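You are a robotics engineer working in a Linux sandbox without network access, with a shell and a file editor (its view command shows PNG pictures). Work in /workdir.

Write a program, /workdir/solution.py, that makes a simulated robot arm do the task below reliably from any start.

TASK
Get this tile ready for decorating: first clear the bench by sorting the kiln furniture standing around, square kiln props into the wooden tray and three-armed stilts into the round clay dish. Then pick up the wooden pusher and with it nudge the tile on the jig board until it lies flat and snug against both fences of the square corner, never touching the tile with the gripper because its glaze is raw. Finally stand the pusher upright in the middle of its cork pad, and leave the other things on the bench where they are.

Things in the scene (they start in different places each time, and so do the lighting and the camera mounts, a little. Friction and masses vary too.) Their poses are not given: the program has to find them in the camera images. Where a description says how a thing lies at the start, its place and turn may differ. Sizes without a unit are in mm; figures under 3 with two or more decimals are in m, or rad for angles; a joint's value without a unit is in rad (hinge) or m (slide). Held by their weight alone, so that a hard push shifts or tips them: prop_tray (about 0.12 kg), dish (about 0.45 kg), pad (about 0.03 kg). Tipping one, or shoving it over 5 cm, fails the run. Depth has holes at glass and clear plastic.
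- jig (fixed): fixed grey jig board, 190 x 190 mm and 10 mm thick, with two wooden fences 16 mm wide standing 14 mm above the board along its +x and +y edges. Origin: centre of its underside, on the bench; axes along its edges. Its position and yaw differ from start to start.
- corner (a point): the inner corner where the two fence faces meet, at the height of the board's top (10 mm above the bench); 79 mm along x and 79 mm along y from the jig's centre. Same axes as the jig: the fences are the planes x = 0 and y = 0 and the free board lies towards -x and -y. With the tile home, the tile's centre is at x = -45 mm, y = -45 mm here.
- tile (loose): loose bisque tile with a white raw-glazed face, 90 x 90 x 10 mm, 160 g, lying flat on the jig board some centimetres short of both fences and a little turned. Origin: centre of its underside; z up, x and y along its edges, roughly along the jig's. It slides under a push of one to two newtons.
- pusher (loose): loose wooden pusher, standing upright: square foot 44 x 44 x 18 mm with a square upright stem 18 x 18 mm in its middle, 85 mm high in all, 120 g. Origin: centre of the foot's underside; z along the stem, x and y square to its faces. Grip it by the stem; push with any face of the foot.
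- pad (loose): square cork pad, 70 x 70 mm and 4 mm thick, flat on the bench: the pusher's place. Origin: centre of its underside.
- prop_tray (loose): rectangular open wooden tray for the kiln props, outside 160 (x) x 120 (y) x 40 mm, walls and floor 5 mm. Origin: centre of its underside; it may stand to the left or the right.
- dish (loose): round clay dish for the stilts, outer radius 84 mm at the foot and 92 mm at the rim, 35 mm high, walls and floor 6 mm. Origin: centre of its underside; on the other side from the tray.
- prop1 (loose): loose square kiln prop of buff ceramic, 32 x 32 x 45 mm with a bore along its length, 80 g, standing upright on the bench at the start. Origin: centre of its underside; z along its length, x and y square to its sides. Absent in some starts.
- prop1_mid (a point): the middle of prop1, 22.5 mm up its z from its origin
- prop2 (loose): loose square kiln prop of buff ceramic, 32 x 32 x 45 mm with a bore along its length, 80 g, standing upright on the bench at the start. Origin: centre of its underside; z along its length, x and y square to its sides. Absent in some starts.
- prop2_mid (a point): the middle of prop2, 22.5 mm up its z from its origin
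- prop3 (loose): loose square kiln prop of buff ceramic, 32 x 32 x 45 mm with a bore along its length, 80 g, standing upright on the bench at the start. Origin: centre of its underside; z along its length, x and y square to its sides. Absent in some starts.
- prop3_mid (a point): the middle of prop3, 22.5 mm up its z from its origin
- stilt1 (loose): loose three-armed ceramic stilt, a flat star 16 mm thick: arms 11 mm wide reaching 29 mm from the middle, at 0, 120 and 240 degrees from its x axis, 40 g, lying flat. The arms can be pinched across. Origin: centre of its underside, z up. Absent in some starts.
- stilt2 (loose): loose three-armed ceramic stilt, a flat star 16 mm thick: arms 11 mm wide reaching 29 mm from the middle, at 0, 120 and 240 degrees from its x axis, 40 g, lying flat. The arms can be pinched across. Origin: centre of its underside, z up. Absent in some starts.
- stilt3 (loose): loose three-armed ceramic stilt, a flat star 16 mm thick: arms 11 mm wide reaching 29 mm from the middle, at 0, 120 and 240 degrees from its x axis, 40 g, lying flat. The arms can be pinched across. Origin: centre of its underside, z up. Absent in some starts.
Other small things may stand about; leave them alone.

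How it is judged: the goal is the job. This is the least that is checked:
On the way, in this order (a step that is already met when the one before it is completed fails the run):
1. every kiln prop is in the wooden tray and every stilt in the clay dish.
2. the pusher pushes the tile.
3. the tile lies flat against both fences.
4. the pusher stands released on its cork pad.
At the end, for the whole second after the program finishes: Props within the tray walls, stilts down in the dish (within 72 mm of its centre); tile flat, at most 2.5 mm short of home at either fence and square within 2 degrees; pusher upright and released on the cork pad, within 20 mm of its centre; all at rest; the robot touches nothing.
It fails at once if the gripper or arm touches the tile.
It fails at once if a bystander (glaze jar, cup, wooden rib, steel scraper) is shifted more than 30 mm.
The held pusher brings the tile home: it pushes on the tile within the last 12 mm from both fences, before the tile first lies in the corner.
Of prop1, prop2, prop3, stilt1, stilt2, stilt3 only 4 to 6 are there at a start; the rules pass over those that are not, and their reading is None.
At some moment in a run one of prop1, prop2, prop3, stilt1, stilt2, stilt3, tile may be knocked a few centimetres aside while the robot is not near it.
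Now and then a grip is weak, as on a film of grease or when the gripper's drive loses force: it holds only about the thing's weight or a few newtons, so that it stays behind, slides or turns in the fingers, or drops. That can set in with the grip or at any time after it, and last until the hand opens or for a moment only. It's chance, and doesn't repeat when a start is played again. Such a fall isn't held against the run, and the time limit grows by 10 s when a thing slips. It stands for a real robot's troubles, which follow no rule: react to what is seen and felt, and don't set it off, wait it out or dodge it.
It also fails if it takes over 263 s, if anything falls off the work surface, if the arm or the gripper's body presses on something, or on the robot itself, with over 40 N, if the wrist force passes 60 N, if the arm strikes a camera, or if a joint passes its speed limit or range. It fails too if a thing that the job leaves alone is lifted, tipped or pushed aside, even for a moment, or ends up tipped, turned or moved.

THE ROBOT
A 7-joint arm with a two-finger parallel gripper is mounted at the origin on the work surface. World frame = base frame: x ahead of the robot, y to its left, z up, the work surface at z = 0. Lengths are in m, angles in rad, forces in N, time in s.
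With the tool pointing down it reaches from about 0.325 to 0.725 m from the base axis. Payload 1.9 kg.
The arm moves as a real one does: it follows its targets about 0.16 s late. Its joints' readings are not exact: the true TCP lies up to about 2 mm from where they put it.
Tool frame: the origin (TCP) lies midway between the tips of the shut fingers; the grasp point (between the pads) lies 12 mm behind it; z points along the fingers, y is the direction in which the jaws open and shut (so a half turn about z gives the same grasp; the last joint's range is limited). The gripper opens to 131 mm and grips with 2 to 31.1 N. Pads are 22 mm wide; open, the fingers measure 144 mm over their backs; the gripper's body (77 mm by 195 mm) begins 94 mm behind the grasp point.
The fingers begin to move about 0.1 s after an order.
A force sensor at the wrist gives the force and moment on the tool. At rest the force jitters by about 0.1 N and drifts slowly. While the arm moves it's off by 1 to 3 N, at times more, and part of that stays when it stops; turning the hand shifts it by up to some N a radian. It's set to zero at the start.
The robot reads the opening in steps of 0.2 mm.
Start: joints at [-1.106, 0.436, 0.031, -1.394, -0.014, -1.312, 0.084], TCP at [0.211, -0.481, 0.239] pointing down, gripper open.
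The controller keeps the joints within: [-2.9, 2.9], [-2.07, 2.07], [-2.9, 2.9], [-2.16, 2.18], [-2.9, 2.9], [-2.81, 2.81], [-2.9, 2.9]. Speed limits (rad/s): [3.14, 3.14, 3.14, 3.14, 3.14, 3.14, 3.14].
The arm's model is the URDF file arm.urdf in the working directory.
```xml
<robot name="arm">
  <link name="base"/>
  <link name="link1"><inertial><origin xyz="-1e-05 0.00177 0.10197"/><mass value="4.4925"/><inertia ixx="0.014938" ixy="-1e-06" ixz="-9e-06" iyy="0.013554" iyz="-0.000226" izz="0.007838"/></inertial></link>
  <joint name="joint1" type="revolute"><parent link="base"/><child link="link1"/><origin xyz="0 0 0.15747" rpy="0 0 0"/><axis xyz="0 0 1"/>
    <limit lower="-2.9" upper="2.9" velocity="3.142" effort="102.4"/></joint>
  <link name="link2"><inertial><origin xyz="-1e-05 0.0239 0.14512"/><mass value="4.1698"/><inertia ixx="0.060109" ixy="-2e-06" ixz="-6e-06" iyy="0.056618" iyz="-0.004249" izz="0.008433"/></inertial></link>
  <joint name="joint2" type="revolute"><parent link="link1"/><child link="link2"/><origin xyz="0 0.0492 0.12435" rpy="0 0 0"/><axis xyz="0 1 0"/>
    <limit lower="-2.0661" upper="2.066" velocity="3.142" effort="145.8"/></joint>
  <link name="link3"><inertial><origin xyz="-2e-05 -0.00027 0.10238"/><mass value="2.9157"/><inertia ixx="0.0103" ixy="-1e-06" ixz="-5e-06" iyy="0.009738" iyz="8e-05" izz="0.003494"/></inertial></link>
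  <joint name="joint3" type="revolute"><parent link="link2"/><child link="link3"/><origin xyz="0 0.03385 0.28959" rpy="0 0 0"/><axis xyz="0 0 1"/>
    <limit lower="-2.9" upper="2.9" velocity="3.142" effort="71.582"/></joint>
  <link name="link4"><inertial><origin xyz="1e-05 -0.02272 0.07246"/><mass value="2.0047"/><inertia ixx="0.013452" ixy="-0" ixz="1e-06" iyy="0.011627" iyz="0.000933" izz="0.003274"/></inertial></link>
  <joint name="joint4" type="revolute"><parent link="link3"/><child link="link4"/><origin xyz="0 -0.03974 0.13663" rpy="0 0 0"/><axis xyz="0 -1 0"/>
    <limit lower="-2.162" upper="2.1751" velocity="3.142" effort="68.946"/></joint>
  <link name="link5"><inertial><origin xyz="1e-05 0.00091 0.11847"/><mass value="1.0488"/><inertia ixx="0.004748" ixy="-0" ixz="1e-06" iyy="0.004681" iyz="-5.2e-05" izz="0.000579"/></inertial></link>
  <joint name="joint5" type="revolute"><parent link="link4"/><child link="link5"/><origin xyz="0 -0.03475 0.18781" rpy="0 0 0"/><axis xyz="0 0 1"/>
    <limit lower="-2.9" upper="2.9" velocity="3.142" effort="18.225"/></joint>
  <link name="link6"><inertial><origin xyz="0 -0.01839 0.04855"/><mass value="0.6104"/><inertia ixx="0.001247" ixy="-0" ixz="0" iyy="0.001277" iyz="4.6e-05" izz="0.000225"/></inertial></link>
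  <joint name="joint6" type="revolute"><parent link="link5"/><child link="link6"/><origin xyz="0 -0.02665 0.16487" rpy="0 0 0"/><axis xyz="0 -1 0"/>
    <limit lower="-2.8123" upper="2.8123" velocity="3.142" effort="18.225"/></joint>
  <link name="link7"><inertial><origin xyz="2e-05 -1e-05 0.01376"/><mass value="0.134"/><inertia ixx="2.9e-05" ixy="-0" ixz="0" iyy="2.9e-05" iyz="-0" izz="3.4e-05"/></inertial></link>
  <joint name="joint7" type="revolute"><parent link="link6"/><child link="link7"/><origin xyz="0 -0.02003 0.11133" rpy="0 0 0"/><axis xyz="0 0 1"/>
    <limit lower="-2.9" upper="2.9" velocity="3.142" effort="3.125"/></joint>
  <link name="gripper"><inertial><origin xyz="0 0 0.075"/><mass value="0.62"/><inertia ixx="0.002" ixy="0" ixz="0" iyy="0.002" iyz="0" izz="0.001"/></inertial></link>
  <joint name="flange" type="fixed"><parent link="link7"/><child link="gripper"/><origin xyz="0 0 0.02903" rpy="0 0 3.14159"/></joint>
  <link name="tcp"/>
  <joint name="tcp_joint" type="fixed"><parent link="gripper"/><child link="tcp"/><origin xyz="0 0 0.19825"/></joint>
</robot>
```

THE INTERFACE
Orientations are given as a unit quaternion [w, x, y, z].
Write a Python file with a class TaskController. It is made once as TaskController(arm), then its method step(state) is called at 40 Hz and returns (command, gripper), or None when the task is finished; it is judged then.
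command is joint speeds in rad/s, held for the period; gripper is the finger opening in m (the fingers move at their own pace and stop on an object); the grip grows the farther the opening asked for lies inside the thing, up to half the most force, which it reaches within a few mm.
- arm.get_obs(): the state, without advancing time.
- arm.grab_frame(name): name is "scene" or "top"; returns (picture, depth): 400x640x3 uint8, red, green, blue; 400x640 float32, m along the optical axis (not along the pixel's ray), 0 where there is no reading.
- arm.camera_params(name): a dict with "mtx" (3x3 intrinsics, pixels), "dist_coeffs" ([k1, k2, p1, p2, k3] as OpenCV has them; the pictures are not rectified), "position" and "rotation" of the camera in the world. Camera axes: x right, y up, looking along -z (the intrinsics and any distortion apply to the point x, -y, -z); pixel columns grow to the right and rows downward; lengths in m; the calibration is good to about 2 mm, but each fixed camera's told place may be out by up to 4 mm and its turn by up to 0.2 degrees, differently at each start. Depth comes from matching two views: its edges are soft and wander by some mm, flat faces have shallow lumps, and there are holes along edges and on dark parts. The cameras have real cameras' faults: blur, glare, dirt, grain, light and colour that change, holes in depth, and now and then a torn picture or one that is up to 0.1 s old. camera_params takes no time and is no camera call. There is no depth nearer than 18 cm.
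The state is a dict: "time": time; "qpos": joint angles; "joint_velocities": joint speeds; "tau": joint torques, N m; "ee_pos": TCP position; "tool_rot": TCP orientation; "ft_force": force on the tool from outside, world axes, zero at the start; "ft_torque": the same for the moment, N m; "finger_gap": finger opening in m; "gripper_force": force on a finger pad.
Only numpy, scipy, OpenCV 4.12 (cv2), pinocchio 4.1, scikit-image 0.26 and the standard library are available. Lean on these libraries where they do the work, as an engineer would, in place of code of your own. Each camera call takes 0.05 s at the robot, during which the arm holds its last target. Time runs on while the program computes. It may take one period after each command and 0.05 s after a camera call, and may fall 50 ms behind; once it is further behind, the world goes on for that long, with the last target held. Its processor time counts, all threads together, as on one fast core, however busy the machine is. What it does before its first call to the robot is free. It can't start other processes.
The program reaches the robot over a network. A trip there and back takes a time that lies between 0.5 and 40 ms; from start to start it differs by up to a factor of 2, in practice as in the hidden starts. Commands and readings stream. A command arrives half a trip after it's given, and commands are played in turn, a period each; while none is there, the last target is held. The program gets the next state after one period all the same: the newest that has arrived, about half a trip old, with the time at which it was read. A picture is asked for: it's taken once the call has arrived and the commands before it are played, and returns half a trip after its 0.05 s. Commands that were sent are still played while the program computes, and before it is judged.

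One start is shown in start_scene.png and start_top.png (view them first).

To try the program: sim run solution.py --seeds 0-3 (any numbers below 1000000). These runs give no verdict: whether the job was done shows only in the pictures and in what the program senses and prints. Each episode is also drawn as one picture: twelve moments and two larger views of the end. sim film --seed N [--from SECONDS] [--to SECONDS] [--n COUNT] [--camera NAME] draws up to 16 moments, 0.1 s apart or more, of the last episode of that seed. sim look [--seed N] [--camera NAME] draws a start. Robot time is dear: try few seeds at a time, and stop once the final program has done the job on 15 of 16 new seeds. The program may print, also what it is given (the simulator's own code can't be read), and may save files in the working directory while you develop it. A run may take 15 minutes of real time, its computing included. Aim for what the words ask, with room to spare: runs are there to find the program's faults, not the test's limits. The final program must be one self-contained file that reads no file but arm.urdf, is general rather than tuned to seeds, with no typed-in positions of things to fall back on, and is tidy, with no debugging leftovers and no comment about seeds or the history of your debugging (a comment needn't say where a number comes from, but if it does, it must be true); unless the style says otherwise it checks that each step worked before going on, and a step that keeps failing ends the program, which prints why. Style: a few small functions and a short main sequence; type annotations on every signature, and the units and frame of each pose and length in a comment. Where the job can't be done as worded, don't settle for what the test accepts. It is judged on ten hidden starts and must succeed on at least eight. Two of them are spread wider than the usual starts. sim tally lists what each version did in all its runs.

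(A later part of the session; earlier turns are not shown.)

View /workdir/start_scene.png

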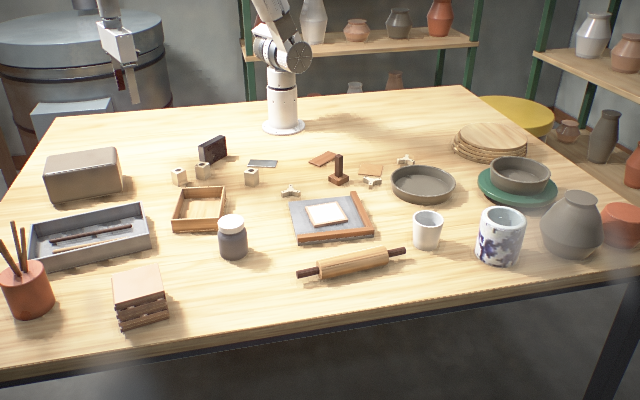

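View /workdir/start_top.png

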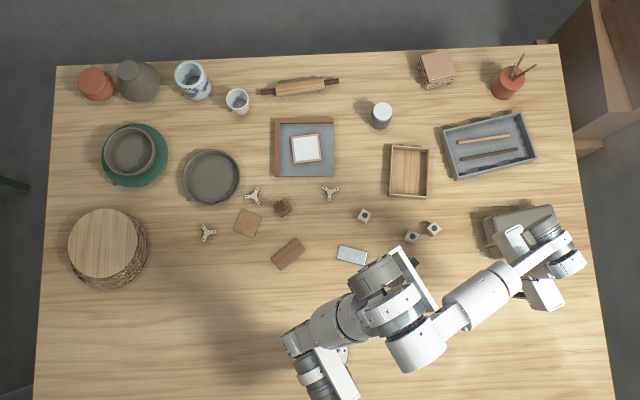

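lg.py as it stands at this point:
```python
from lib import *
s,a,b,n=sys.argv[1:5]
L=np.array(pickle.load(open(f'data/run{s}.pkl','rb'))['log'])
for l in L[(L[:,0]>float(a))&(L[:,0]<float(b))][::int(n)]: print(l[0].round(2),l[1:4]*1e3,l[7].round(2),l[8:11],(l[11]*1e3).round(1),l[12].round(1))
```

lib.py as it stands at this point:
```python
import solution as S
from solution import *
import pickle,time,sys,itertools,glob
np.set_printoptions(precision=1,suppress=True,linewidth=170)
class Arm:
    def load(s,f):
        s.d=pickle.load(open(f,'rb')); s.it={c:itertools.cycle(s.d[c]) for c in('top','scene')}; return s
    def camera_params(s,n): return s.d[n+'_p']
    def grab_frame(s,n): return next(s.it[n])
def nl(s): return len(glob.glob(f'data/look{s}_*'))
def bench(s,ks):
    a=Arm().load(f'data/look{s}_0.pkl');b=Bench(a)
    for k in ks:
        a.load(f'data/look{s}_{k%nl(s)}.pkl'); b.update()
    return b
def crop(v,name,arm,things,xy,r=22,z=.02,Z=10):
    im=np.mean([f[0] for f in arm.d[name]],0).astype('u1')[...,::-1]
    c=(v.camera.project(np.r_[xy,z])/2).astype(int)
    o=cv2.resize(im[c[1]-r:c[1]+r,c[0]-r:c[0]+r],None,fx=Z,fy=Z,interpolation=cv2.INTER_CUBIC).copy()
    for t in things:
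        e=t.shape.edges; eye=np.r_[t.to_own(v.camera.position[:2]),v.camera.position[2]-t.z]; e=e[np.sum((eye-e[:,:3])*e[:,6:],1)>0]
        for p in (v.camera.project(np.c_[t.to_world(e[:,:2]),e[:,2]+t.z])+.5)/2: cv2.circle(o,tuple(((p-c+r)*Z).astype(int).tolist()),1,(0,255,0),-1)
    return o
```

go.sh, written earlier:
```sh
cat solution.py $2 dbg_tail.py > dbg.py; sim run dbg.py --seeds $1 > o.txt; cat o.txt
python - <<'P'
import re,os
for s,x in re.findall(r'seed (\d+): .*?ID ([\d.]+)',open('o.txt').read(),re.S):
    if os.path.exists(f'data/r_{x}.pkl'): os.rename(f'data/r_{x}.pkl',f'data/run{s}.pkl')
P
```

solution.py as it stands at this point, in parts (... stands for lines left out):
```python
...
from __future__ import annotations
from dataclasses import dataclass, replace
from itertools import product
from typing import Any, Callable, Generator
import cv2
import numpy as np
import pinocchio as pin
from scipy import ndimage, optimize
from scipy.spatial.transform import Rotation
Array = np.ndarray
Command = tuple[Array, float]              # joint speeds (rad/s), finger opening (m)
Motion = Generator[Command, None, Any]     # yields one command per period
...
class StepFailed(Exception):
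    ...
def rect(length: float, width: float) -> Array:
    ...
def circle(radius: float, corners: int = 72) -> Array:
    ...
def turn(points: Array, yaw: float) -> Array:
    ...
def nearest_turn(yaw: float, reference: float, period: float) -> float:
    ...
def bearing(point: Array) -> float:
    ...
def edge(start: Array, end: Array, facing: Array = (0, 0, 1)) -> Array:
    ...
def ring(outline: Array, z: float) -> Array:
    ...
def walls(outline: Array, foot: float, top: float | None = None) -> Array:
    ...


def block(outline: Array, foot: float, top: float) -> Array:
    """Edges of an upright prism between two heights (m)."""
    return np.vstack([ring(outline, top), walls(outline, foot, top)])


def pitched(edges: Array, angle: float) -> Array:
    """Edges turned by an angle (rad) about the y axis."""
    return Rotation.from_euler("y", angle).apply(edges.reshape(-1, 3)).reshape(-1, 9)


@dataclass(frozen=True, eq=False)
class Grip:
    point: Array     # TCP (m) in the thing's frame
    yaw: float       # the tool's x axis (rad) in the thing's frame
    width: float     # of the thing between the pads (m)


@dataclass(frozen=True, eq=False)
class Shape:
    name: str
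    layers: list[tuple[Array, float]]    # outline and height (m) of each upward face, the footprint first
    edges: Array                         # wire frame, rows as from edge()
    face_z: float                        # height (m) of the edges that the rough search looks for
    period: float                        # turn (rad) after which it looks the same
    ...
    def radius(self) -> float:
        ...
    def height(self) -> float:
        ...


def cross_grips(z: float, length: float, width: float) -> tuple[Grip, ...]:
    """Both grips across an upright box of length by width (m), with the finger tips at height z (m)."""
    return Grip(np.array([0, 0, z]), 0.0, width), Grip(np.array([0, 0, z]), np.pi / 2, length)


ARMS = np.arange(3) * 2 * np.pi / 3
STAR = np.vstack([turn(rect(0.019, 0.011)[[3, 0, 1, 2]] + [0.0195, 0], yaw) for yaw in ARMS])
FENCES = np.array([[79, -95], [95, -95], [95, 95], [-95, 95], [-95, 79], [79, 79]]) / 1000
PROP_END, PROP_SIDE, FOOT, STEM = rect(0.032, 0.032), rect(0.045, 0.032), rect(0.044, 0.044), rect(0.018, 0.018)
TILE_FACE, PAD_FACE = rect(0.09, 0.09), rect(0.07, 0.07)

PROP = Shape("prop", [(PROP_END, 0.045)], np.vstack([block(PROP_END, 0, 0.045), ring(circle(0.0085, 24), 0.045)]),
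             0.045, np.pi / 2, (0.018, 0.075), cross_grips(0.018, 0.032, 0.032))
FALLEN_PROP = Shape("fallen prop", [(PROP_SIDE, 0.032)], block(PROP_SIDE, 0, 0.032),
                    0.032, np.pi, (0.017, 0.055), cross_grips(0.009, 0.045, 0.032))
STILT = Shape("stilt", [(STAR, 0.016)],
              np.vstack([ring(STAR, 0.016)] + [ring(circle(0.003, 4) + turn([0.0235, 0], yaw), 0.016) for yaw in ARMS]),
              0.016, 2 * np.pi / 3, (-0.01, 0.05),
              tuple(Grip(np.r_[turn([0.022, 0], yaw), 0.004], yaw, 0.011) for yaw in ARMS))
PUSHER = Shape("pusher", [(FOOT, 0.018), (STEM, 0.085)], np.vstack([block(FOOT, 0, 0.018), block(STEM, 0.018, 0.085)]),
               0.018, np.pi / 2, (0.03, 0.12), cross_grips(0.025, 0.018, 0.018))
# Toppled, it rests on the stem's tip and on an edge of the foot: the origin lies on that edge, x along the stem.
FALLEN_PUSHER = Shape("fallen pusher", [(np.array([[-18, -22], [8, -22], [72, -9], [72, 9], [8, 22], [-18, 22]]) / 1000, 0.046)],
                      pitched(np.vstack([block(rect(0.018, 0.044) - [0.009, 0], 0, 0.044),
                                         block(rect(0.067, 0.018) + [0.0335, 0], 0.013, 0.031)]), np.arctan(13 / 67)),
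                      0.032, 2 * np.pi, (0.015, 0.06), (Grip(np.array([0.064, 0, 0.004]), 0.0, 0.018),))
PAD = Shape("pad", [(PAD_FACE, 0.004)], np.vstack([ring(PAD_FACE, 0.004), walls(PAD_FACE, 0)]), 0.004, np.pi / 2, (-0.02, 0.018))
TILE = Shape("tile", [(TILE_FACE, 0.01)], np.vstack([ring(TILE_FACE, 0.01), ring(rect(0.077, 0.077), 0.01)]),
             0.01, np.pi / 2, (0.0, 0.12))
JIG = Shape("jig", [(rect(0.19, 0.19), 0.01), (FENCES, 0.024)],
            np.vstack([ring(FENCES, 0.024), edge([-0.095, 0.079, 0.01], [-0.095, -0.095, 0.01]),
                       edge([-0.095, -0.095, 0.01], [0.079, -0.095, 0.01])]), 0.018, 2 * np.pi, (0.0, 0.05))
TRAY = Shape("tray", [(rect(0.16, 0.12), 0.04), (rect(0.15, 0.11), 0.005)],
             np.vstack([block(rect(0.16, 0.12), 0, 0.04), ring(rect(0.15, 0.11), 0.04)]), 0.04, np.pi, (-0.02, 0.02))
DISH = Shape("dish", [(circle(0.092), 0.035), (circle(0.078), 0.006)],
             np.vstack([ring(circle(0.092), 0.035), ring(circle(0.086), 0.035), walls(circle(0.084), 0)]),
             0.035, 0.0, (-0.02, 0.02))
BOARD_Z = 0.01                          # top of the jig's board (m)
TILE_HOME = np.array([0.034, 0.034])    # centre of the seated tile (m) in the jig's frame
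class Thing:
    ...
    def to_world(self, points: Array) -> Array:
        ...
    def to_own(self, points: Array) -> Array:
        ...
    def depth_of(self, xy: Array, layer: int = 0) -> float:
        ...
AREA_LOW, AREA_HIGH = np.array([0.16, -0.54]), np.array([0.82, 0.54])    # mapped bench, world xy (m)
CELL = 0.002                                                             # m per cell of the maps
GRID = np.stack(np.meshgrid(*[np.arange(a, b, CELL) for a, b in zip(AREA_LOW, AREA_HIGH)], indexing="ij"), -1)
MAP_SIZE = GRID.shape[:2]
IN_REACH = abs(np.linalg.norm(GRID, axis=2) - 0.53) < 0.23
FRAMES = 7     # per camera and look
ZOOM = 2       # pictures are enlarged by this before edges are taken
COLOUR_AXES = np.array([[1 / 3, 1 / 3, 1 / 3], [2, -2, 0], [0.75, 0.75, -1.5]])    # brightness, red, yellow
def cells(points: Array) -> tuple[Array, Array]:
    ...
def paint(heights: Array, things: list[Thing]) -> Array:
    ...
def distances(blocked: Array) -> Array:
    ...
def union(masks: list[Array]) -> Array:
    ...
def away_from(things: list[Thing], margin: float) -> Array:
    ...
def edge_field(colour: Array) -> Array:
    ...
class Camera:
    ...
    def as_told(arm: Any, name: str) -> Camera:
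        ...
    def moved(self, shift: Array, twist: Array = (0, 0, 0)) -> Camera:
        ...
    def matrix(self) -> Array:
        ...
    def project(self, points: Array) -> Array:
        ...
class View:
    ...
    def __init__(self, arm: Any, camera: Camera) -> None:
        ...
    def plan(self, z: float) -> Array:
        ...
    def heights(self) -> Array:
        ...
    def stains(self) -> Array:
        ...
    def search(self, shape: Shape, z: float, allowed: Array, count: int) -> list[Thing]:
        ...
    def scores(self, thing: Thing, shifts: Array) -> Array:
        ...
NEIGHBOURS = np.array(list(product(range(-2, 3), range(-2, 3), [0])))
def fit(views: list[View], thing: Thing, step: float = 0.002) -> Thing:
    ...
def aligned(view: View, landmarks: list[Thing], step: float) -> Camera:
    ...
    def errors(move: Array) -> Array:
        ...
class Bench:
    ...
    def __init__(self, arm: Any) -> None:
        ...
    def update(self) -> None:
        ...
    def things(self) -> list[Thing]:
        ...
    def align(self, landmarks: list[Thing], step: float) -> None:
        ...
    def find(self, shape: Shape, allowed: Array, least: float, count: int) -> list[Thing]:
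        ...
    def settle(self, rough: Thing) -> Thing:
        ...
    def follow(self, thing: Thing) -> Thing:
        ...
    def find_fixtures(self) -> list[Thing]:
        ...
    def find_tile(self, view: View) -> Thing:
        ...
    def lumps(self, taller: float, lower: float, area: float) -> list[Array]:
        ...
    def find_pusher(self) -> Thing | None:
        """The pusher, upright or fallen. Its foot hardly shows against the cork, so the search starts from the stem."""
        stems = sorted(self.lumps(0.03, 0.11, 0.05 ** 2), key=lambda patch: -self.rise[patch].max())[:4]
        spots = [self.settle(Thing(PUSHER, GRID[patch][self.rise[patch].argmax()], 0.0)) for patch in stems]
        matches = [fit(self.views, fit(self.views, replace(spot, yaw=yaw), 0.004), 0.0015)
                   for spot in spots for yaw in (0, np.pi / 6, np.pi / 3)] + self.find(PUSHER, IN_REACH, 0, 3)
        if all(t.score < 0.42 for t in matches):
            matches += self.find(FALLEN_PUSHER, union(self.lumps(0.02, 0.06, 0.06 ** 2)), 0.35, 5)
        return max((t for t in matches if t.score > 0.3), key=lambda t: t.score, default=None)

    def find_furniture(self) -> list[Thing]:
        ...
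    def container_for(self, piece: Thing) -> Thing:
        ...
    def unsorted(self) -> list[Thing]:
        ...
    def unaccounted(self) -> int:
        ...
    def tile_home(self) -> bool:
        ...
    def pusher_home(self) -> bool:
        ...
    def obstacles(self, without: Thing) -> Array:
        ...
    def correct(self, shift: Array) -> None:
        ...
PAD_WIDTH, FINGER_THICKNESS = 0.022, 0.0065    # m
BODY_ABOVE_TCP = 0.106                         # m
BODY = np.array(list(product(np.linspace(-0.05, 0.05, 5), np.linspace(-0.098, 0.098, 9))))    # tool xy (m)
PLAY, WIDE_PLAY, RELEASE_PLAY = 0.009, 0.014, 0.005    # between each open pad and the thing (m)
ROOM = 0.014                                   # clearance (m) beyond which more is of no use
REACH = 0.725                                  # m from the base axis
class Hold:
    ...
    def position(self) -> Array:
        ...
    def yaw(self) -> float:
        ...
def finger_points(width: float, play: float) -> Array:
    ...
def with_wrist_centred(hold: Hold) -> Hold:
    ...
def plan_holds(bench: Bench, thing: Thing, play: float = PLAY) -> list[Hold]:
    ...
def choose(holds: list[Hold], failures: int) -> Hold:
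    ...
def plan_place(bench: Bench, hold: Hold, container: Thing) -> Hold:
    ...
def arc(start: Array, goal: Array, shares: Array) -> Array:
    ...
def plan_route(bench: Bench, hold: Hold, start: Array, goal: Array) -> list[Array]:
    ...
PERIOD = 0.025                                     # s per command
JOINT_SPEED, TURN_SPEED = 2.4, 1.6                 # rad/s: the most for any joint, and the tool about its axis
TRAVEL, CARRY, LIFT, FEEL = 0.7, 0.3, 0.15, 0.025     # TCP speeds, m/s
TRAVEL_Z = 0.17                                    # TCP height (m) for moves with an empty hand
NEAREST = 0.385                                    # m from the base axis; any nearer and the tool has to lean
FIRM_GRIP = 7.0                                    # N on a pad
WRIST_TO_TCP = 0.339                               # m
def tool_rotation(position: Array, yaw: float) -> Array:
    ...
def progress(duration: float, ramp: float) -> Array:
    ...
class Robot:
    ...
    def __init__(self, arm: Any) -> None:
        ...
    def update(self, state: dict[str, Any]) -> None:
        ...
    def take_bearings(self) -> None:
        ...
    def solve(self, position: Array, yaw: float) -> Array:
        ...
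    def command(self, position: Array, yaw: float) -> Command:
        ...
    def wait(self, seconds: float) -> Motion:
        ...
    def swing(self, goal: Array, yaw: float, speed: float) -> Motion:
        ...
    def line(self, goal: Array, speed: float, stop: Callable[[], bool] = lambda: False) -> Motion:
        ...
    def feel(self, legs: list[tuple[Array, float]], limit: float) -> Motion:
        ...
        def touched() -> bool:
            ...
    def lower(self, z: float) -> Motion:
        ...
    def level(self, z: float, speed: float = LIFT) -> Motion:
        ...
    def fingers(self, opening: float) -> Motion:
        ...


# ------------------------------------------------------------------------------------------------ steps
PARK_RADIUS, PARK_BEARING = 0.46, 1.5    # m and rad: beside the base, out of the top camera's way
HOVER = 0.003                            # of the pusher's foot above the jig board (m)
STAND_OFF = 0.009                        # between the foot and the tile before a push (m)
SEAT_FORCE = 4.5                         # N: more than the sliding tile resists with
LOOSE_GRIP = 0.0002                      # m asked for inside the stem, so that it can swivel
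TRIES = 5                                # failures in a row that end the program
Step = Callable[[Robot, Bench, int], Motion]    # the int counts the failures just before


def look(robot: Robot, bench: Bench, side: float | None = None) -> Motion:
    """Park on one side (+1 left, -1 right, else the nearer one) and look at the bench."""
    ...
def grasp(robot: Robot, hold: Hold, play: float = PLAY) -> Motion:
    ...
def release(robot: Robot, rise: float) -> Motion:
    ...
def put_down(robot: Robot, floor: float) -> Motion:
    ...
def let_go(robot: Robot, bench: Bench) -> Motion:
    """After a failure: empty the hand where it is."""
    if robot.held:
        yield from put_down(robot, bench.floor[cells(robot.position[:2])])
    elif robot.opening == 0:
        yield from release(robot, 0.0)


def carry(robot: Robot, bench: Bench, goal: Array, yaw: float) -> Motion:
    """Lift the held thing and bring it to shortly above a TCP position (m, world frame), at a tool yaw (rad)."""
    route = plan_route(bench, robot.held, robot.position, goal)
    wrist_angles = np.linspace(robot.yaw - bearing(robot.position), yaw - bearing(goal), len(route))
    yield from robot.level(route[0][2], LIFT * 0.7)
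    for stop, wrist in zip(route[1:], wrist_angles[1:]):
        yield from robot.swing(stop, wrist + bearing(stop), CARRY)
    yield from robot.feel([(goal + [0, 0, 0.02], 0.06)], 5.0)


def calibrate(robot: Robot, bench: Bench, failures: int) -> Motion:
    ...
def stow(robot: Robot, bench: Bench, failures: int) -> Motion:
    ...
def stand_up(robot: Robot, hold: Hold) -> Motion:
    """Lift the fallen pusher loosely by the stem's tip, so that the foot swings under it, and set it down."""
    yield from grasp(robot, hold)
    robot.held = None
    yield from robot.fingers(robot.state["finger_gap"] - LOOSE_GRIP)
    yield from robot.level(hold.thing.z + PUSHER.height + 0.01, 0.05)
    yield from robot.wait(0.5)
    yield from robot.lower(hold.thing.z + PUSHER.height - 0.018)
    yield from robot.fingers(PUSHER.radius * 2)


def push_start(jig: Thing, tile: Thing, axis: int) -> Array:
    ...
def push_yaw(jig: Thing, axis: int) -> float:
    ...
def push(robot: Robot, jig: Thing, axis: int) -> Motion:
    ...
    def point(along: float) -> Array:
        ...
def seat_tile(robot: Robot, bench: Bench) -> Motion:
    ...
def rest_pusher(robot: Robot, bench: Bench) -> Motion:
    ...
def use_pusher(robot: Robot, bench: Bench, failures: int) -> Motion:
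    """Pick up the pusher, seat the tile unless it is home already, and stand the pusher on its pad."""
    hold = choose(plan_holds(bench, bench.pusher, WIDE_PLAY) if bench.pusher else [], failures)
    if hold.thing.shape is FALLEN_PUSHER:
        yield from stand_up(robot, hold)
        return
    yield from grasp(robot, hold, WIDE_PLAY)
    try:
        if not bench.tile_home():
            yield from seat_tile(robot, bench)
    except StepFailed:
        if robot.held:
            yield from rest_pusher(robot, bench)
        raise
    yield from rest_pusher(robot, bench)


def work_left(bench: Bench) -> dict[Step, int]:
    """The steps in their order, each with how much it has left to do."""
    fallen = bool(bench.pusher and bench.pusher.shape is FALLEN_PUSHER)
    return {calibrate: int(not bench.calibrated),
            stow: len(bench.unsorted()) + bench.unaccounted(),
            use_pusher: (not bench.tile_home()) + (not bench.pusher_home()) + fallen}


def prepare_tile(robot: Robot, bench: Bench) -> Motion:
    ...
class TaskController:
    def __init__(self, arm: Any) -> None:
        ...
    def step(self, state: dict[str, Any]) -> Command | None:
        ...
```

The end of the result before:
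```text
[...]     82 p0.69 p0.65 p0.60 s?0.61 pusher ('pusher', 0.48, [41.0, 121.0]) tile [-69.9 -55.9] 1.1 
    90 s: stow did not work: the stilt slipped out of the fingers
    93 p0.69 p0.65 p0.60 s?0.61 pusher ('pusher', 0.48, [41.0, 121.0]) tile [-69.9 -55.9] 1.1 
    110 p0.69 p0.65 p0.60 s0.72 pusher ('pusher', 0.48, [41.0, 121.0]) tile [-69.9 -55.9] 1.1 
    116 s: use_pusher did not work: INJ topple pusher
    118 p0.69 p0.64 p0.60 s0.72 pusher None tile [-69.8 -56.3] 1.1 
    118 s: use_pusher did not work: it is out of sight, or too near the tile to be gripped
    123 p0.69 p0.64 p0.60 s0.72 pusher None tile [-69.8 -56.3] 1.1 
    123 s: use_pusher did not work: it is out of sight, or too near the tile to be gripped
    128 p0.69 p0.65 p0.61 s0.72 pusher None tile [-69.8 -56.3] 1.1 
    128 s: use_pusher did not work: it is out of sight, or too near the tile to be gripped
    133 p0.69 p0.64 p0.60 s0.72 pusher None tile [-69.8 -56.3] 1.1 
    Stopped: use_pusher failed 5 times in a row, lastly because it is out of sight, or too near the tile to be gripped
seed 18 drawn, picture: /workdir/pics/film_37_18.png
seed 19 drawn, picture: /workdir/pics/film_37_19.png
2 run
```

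```bash
cd /workdir; python lg.py 18 129 139 8; python lg.py 18 10 14 12; sim film --seed 18 --from 131 --to 139 --n 12
```

View /workdir/pics/film_37_19.png

```text
129.01 [366.2 333.1 143.8] -0.14 [ 3.7 -2.3 -1.2] 36.1 0.0
129.21 [384.7 316.1 140.3] -0.14 [ 0.2 -1.9  0.1] 36.1 0.0
129.41 [385.6 317.8 137.9] -0.14 [ 0.2 -1.6  0.6] 36.1 0.0
129.61 [385.3 316.9 118. ] -0.14 [-1.2 -2.6  0.3] 36.1 0.0
129.81 [385.1 316.6  88.8] -0.14 [ 1.1 -2.2  1.1] 36.1 0.0
130.01 [384.7 316.2  63.1] -0.14 [-1.2 -2.6 -0.9] 36.1 0.0
130.21 [385.2 316.4  55. ] -0.14 [-0.  -2.1  0.1] 36.1 0.0
130.41 [385.6 316.3  54.6] -0.14 [-0.  -1.8  0.2] 36.1 0.0
130.61 [385.6 316.1  54.4] -0.14 [ 0.  -1.9  0.2] 36.1 0.0
130.81 [385.6 316.   51.8] -0.14 [ 0.4 -2.   0.3] 36.1 0.0
131.01 [385.5 315.9  46.8] -0.14 [ 0.5 -2.3  0.1] 36.1 0.0
131.21 [385.5 316.   41.9] -0.14 [-0.2 -1.9  0.2] 36.1 0.0
131.41 [385.5 315.9  36.9] -0.14 [ 0.1 -2.1 -0.5] 36.1 0.0
131.61 [385.5 315.9  31.9] -0.14 [ 0.  -1.9  0.4] 36.1 0.0
131.81 [385.5 315.9  26.9] -0.14 [ 0.5 -2.1  0.6] 36.1 0.0
132.01 [385.5 315.9  22. ] -0.14 [-0.2 -1.8  0.1] 36.1 0.0
132.21 [385.5 315.9  17. ] -0.14 [ 0.2 -1.7  0.5] 36.1 0.0
132.41 [385.5 315.9  12. ] -0.14 [ 0.6 -2.4  0.2] 36.1 0.0
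132.61 [385.5 315.9   7. ] -0.14 [ 0.5 -1.9  0.1] 36.1 0.0
132.81 [385.5 315.8   4.5] -0.14 [ 0.1 -2.1 -0.1] 36.1 0.0
133.01 [385.6 315.9   4.4] -0.14 [ 0.1 -2.1 -0.1] 36.1 0.0
133.21 [385.7 316.    4.4] -0.14 [ 0.2 -1.9 -0.2] 17.8 15.5
133.41 [385.7 316.    4.3] -0.14 [ 0.2 -2.   0.4] 17.8 15.5
133.61 [385.7 316.    4.3] -0.14 [ 0.3 -2.   0.3] 17.8 13.0
133.81 [385.6 316.    4.3] -0.14 [ 0.5 -2.   0.3] 17.8 13.0
134.01 [384.4 314.8   9.2] -0.14 [ 0.6 -1.7 -2. ] 17.8 12.9
134.21 [385.3 315.6  19.9] -0.14 [-0.1 -2.1 -0.4] 17.8 12.9
134.41 [385.4 315.8  30. ] -0.14 [ 0.2 -2.1 -1.4] 17.8 12.9
134.61 [385.5 315.8  40. ] -0.14 [-0.3 -1.6 -1.1] 17.8 12.9
134.81 [385.5 315.8  50. ] -0.14 [ 0.4 -2.  -0.9] 17.8 12.9
135.01 [385.5 315.8  59.9] -0.14 [ 0.3 -2.  -1.2] 17.8 12.9
135.21 [385.5 315.8  69.9] -0.14 [-0.1 -1.6 -1.8] 17.8 12.9
135.41 [385.5 315.8  79.9] -0.14 [ 0.3 -2.2 -1.8] 17.8 12.9
135.61 [385.5 315.8  89.7] -0.14 [-0.2 -2.8 -0.5] 17.8 12.9
135.81 [385.6 315.9  94.8] -0.14 [ 0.3 -2.  -1. ] 17.8 12.9
136.01 [385.4 315.7  95. ] -0.14 [ 0.2 -1.8 -1.1] 17.8 12.9
136.21 [385.4 315.9  95.1] -0.14 [ 0.1 -2.1 -1.1] 17.8 12.9
136.41 [385.4 315.9  95.2] -0.14 [ 0.2 -2.1 -1.1] 17.8 12.9
136.61 [385.4 315.9  95.2] -0.14 [ 0.1 -1.9 -1.1] 17.8 12.9
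136.81 [386.  316.4  95.1] -0.14 [ 0.1 -2.1 -0.9] 17.8 12.9
137.01 [385.7 316.1  90.2] -0.14 [-0.3 -1.5 -1.1] 17.8 12.9
137.21 [385.5 316.   84.9] -0.14 [ 0.4 -2.3 -1.3] 17.8 12.9
137.41 [385.5 316.   79.9] -0.14 [ 0.3 -1.7 -1.1] 17.8 12.9
137.61 [385.5 316.   74.9] -0.14 [ 0.1 -1.4 -0.9] 17.8 12.9
137.81 [385.5 315.9  70. ] -0.14 [-0.2 -2.  -1.1] 17.8 12.9
138.01 [385.4 315.9  67.4] -0.14 [ 0.  -1.8 -0.9] 17.8 12.9
138.21 [385.5 316.   67.3] -0.14 [-0.  -1.7 -0.9] 17.8 12.9
138.41 [385.6 316.   67.4] -0.14 [ 0.1 -2.   0.1] 51.7 0.0
138.61 [385.5 316.   67.4] -0.14 [-0.2 -2.   0.1] 62.0 0.0
138.81 [385.5 315.9  67.3] -0.14 [ 0.  -2.1  0.2] 62.2 0.0
10.01 [429.9  -1.6  53.6] 0.11 [ 0.5 -2.2  0.2] 60.0 0.0
10.31 [429.8  -1.5  53.1] 0.11 [ 0.2 -2.2  0.1] 60.0 0.0
10.61 [429.5  -1.5  47.1] 0.11 [ 0.5 -1.8  0.1] 60.0 0.0
10.91 [429.6  -1.5  39.6] 0.11 [ 0.7 -2.5  0.1] 60.0 0.0
11.21 [429.6  -1.5  32.2] 0.11 [ 0.7 -2.2  0.4] 60.0 0.0
11.51 [429.6  -1.5  24.7] 0.11 [ 0.4 -2.2  0.4] 60.0 0.0
11.81 [429.5  -1.5  18.6] 0.11 [ 0.5 -2.  -0.2] 60.0 0.0
12.11 [429.6  -1.6  18.3] 0.11 [ 0.4 -2.3  0.1] 55.4 0.0
12.41 [429.6  -1.6  18.2] 0.11 [ 0.4 -2.2  0.1] 2.2 0.0
12.71 [429.6  -1.6  18.2] 0.11 [ 0.5 -2.1  0. ] 0.5 0.0
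13.01 [429.6  -1.6  18.2] 0.11 [ 0.4 -2.3  0. ] 10.5 0.0
13.31 [429.6  -1.6  18.2] 0.11 [ 0.4 -2.1  0.1] 10.5 0.0
13.61 [426.7  -1.7  22.4] 0.11 [ 0.  -1.8 -0.6] 10.5 0.0
13.91 [429.1  -1.6  98.4] 0.11 [ 1.1 -0.6  0.6] 10.5 0.0
picture: /workdir/pics/part_1_18.png
```

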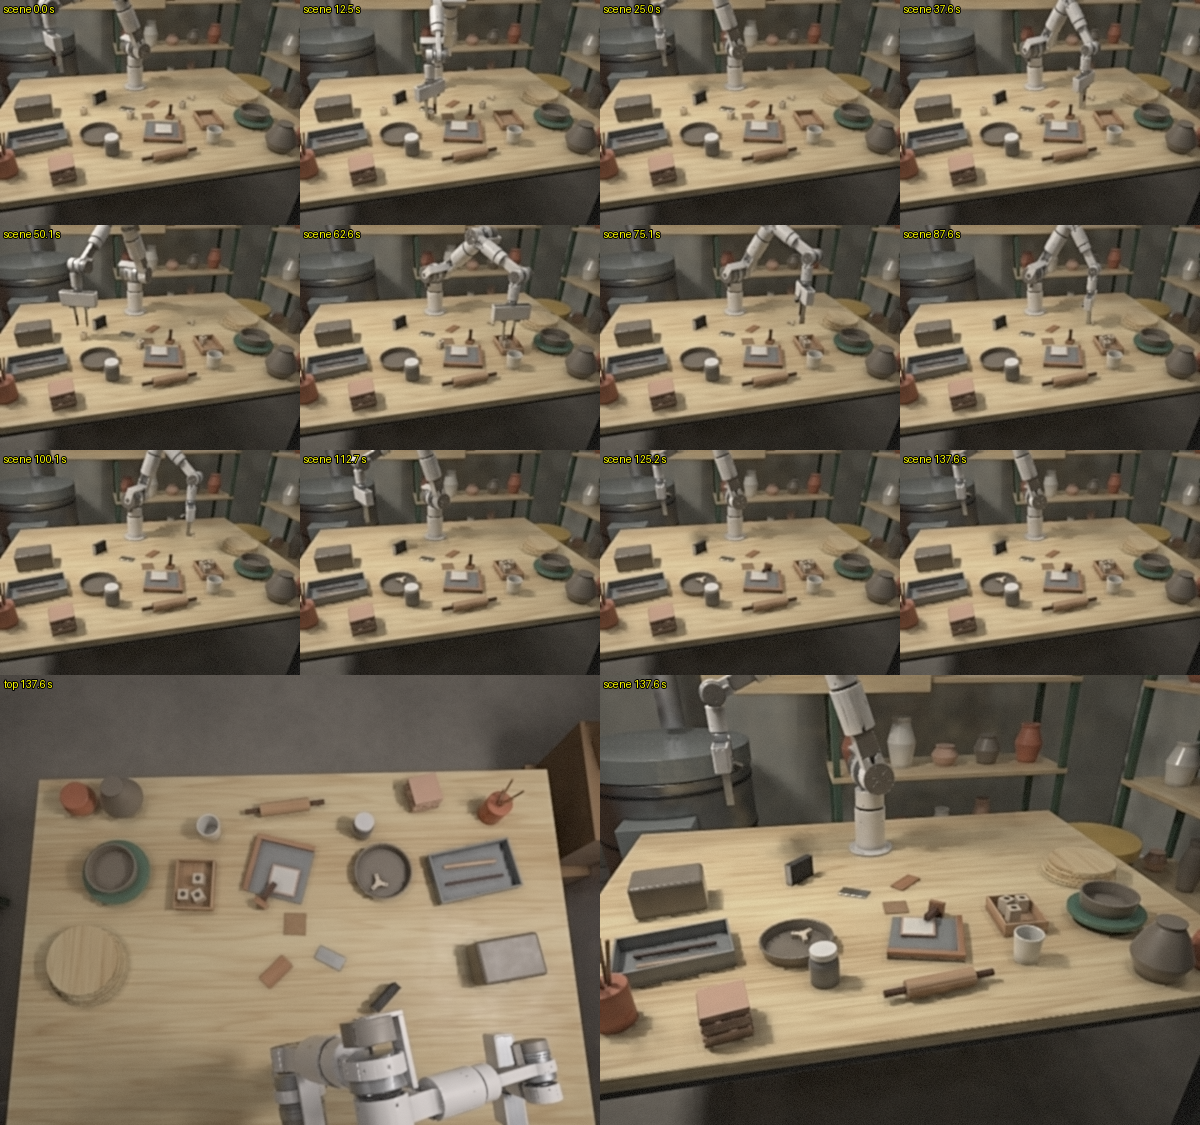

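```bash
cd /workdir; cat > ed.py <<'E'
s=open('solution.py').read()
def rep(a,b):
    global s
    assert s.count(a)==1,(s.count(a),a)
    s=s.replace(a,b)
def between(a,b,new):
    global s
    i=s.index(a); j=s.index(b,i); s=s[:i]+new+s[j:]
def save(): open('solution.py','w').write(s)
E
python - <<'E'
from ed import *
between("def pitched(","@dataclass(frozen=True, eq=False)\nclass Grip","")
between("# Toppled, it rests",'PAD = Shape(','FALLEN_PUSHERS = fallen_pusher(0.0), fallen_pusher(0.012)    # the tip on the same level, or on a step such as the board\n')
rep("ARMS = np.arange",'''def fallen_pusher(step: float) -> Shape:
    """The pusher on its side, its stem's tip on a step (m). Origin: on the foot's resting edge; x along the stem."""
    level = np.vstack([block(rect(0.018, 0.044) - [0.009, 0], 0, 0.044), block(rect(0.067, 0.018) + [0.0335, 0], 0.013, 0.031)])
    edges = Rotation.from_euler("y", (0.013 - step) / 0.067).apply(level.reshape(-1, 3)).reshape(-1, 9)
    outline = np.array([[-18, -22], [8, -22], [72, -9], [72, 9], [8, 22], [-18, 22]]) / 1000
    return Shape("fallen pusher", [(outline, 0.046)], edges, 0.034, 2 * np.pi, (0.01, 0.06),
                 (Grip(np.array([0.064, 0, step + 0.004]), 0.0, 0.018),))


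ARMS = np.arange''')
rep('''            matches += self.find(FALLEN_PUSHER, union(self.lumps(0.02, 0.06, 0.06 ** 2)), 0.35, 5)
''','''            where = union(self.lumps(0.015, 0.06, 0.07 ** 2))
            matches += [t for shape in FALLEN_PUSHERS for t in self.find(shape, where, 0.33, 4)]
''')
rep("if hold.thing.shape is FALLEN_PUSHER:","if hold.thing.shape in FALLEN_PUSHERS:")
rep("bench.pusher.shape is FALLEN_PUSHER)","bench.pusher.shape in FALLEN_PUSHERS)")
rep('''    yield from robot.fingers(robot.state["finger_gap"] - LOOSE_GRIP)
''','''    robot.opening = robot.state["finger_gap"] - 0.001
    while robot.state["gripper_force"] > LOOSE_GRIP and robot.opening < hold.grip.width + 0.003:
        robot.opening += 0.0001
        yield from robot.wait(0.2)
''')
between("LOOSE_GRIP = ","TRIES","LOOSE_GRIP = 3.5                         # N on a pad: carries the pusher but lets it swivel\n")
save()
E
python - <<'E'
from lib import *
b=bench(19,[0,-1]);print(b.pusher and (b.pusher.shape in FALLEN_PUSHERS and FALLEN_PUSHERS.index(b.pusher.shape),b.pusher.score,b.pusher.z,len(plan_holds(b,b.pusher))))
print([(np.round(GRID[p].mean(0),2).tolist(),p.sum()*4,b.rise[p].max()) for p in b.lumps(.015,.2,1)])
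xy=b.pusher.xy if b.pusher else np.array([.49,.08])
cv2.imwrite('m.png',np.hstack([crop(v,n,b.arm,[b.pusher] if b.pusher else [],xy,r=35) for v,n in((b.top,'top'),(b.scene,'scene'))]))
E
python - <<'E'
s=open('inj.py').read()
a=s.index("def stow(");b=s.index("def carry(")
s=s[:a]+'''_tilt=[0.]; _tr=tool_rotation
def tool_rotation(p,y): return _tr(p,y)@Rotation.from_euler('y',_tilt[0]).as_matrix()
def stow(robot,bench,f):
    if 's' not in _seen:
        _seen.add('s'); t=max((t for t in bench.furniture if t.shape is PROP),key=lambda t:min(h.merit for h in plan_holds(bench,t,.04)))
        yield from grasp(robot,plan_holds(bench,t)[0]); yield from robot.level(.035)
        for k in range(80):
            _tilt[0]=.8*(k+1)/80; yield from robot.wait(.025)
        yield from robot.wait(.3); yield from release(robot,.08)
        for k in range(80):
            _tilt[0]=.8*(79-k)/80; yield from robot.wait(.025)
        raise StepFailed('INJ topple prop')
    yield from _stow(robot,bench,f)
'''+s[b:]
open('inj.py','w').write(s)
E
bash go.sh 18 inj.py
```

View /workdir/m.png

```text
(1, np.float64(0.3423084202483747), 0.0, 0)
[([0.48, -0.0], np.int64(661356), np.float64(0.014995866265269192)), ([0.21, -0.27], np.int64(6092), np.float64(0.12263672564521394)), ([0.32, -0.53], np.int64(3908), np.float64(0.10084376938890903)), ([0.34, 0.53], np.int64(1016), np.float64(0.05336523527441216)), ([0.52, 0.11], np.int64(1860), np.float64(0.03864979911710457)), ([0.6, -0.46], np.int64(6600), np.float64(0.03042832506762064)), ([0.62, 0.51], np.int64(11824), np.float64(0.06781273597318194)), ([0.56, 0.32], np.int64(5012), np.float64(0.04452455480916053)), ([0.64, 0.39], np.int64(196), np.float64(0.01897130675435518)), ([0.67, 0.33], np.int64(156), np.float64(0.017678290834519342)), ([0.76, -0.22], np.int64(6220), np.float64(0.09085192811435377))]
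seed 18: ran (254.02 s, 31.07 s of it while the program computed)
  peaks (forces smoothed over 0.04 s; joint_speed as a share of its limit): {'wrist_N': 6.36, 'joint_speed': 0.52}
  printed:
    ID 0.19306
    1 p?0.65 p?0.63 p?0.61 s?0.59 pusher ('pusher', 0.51, [-156.0, 426.0]) tile [-26.1 -36.8] 2.4 
    13 s: calibrate did not work: the fingers shut to 0 mm with 0 N on the prop
    16 p?0.65 p?0.63 p?0.61 s?0.59 pusher ('pusher', 0.51, [-156.0, 426.0]) tile [-26.1 -36.8] 2.4 
    31 p?0.63 p?0.63 p?0.61 s?0.59 pusher ('pusher', 0.51, [-156.0, 426.0]) tile [-26.1 -36.8] 2.4 [0. 0. 0.]
    33 p?0.63 p?0.63 p?0.62 s?0.59 pusher ('pusher', 0.51, [-156.0, 426.0]) tile [-26.  -36.6] 2.4 
    46 s: stow did not work: INJ topple prop
    48 p?0.63 p?0.63 s?0.59 f?0.54 pusher ('pusher', 0.51, [-156.0, 426.0]) tile [-26.  -36.6] 2.4 
    64 p?0.68 p0.68 s?0.58 f?0.54 pusher ('pusher', 0.51, [-156.0, 426.0]) tile [-26.  -36.6] 2.1 
    72 s: stow did not work: the prop slipped out of the fingers
    75 p0.67 p?0.62 s?0.59 f?0.55 pusher ('pusher', 0.51, [-156.0, 426.0]) tile [-26.  -36.6] 2.4 
    91 p0.67 p0.65 s?0.58 f?0.54 pusher ('pusher', 0.52, [-156.0, 426.0]) tile [-26.  -36.6] 2.1 
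    99 s: stow did not work: the stilt slipped out of the fingers
    102 p0.65 p0.60 s?0.58 f?0.55 pusher ('pusher', 0.51, [-156.0, 426.0]) tile [-26.  -36.6] 2.4 
    118 p0.65 p0.60 s0.63 f?0.55 pusher ('pusher', 0.51, [-156.0, 426.0]) tile [-26.  -36.6] 2.4 
    135 p0.68 p0.66 s0.60 pusher ('pusher', 0.52, [-156.0, 426.0]) tile [-26.  -36.6] 2.1 
    140 s: use_pusher did not work: INJ topple pusher
    141 p0.68 p0.66 s0.60 pusher ('fallen pusher', 0.47, [-104.0, 420.0]) tile [-26.3 -36.7] 2.4 
    159 p0.68 p0.66 s0.60 pusher ('fallen pusher', 0.49, [-95.0, 417.0]) tile [-26.3 -36.7] 2.4 
    159 s: use_pusher did not work: the cameras show no progress
    164 p0.66 p0.60 s0.63 pusher ('fallen pusher', 0.48, [-95.0, 417.0]) tile [-26.  -36.6] 2.4 
    182 p0.68 p0.66 s0.60 pusher ('fallen pusher', 0.5, [-96.0, 415.0]) tile [-26.3 -36.7] 2.1 
    182 s: use_pusher did not work: the cameras show no progress
    188 p0.66 p0.60 s0.63 pusher ('fallen pusher', 0.48, [-96.0, 414.0]) tile [-26.  -36.6] 2.4 
    206 p0.68 p0.66 s0.60 pusher ('pusher', 0.51, [-72.0, 409.0]) tile [-26.  -36.6] 2.1 
    250 p0.66 p0.61 s0.63 pusher ('pusher', 0.32, [0.0, -1.0]) tile [ 0.3 -0.5] 0.2 
    Done: furniture sorted, tile in the corner, pusher on its pad.
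seed 18 drawn, picture: /workdir/pics/film_38_18.png
1 run
```

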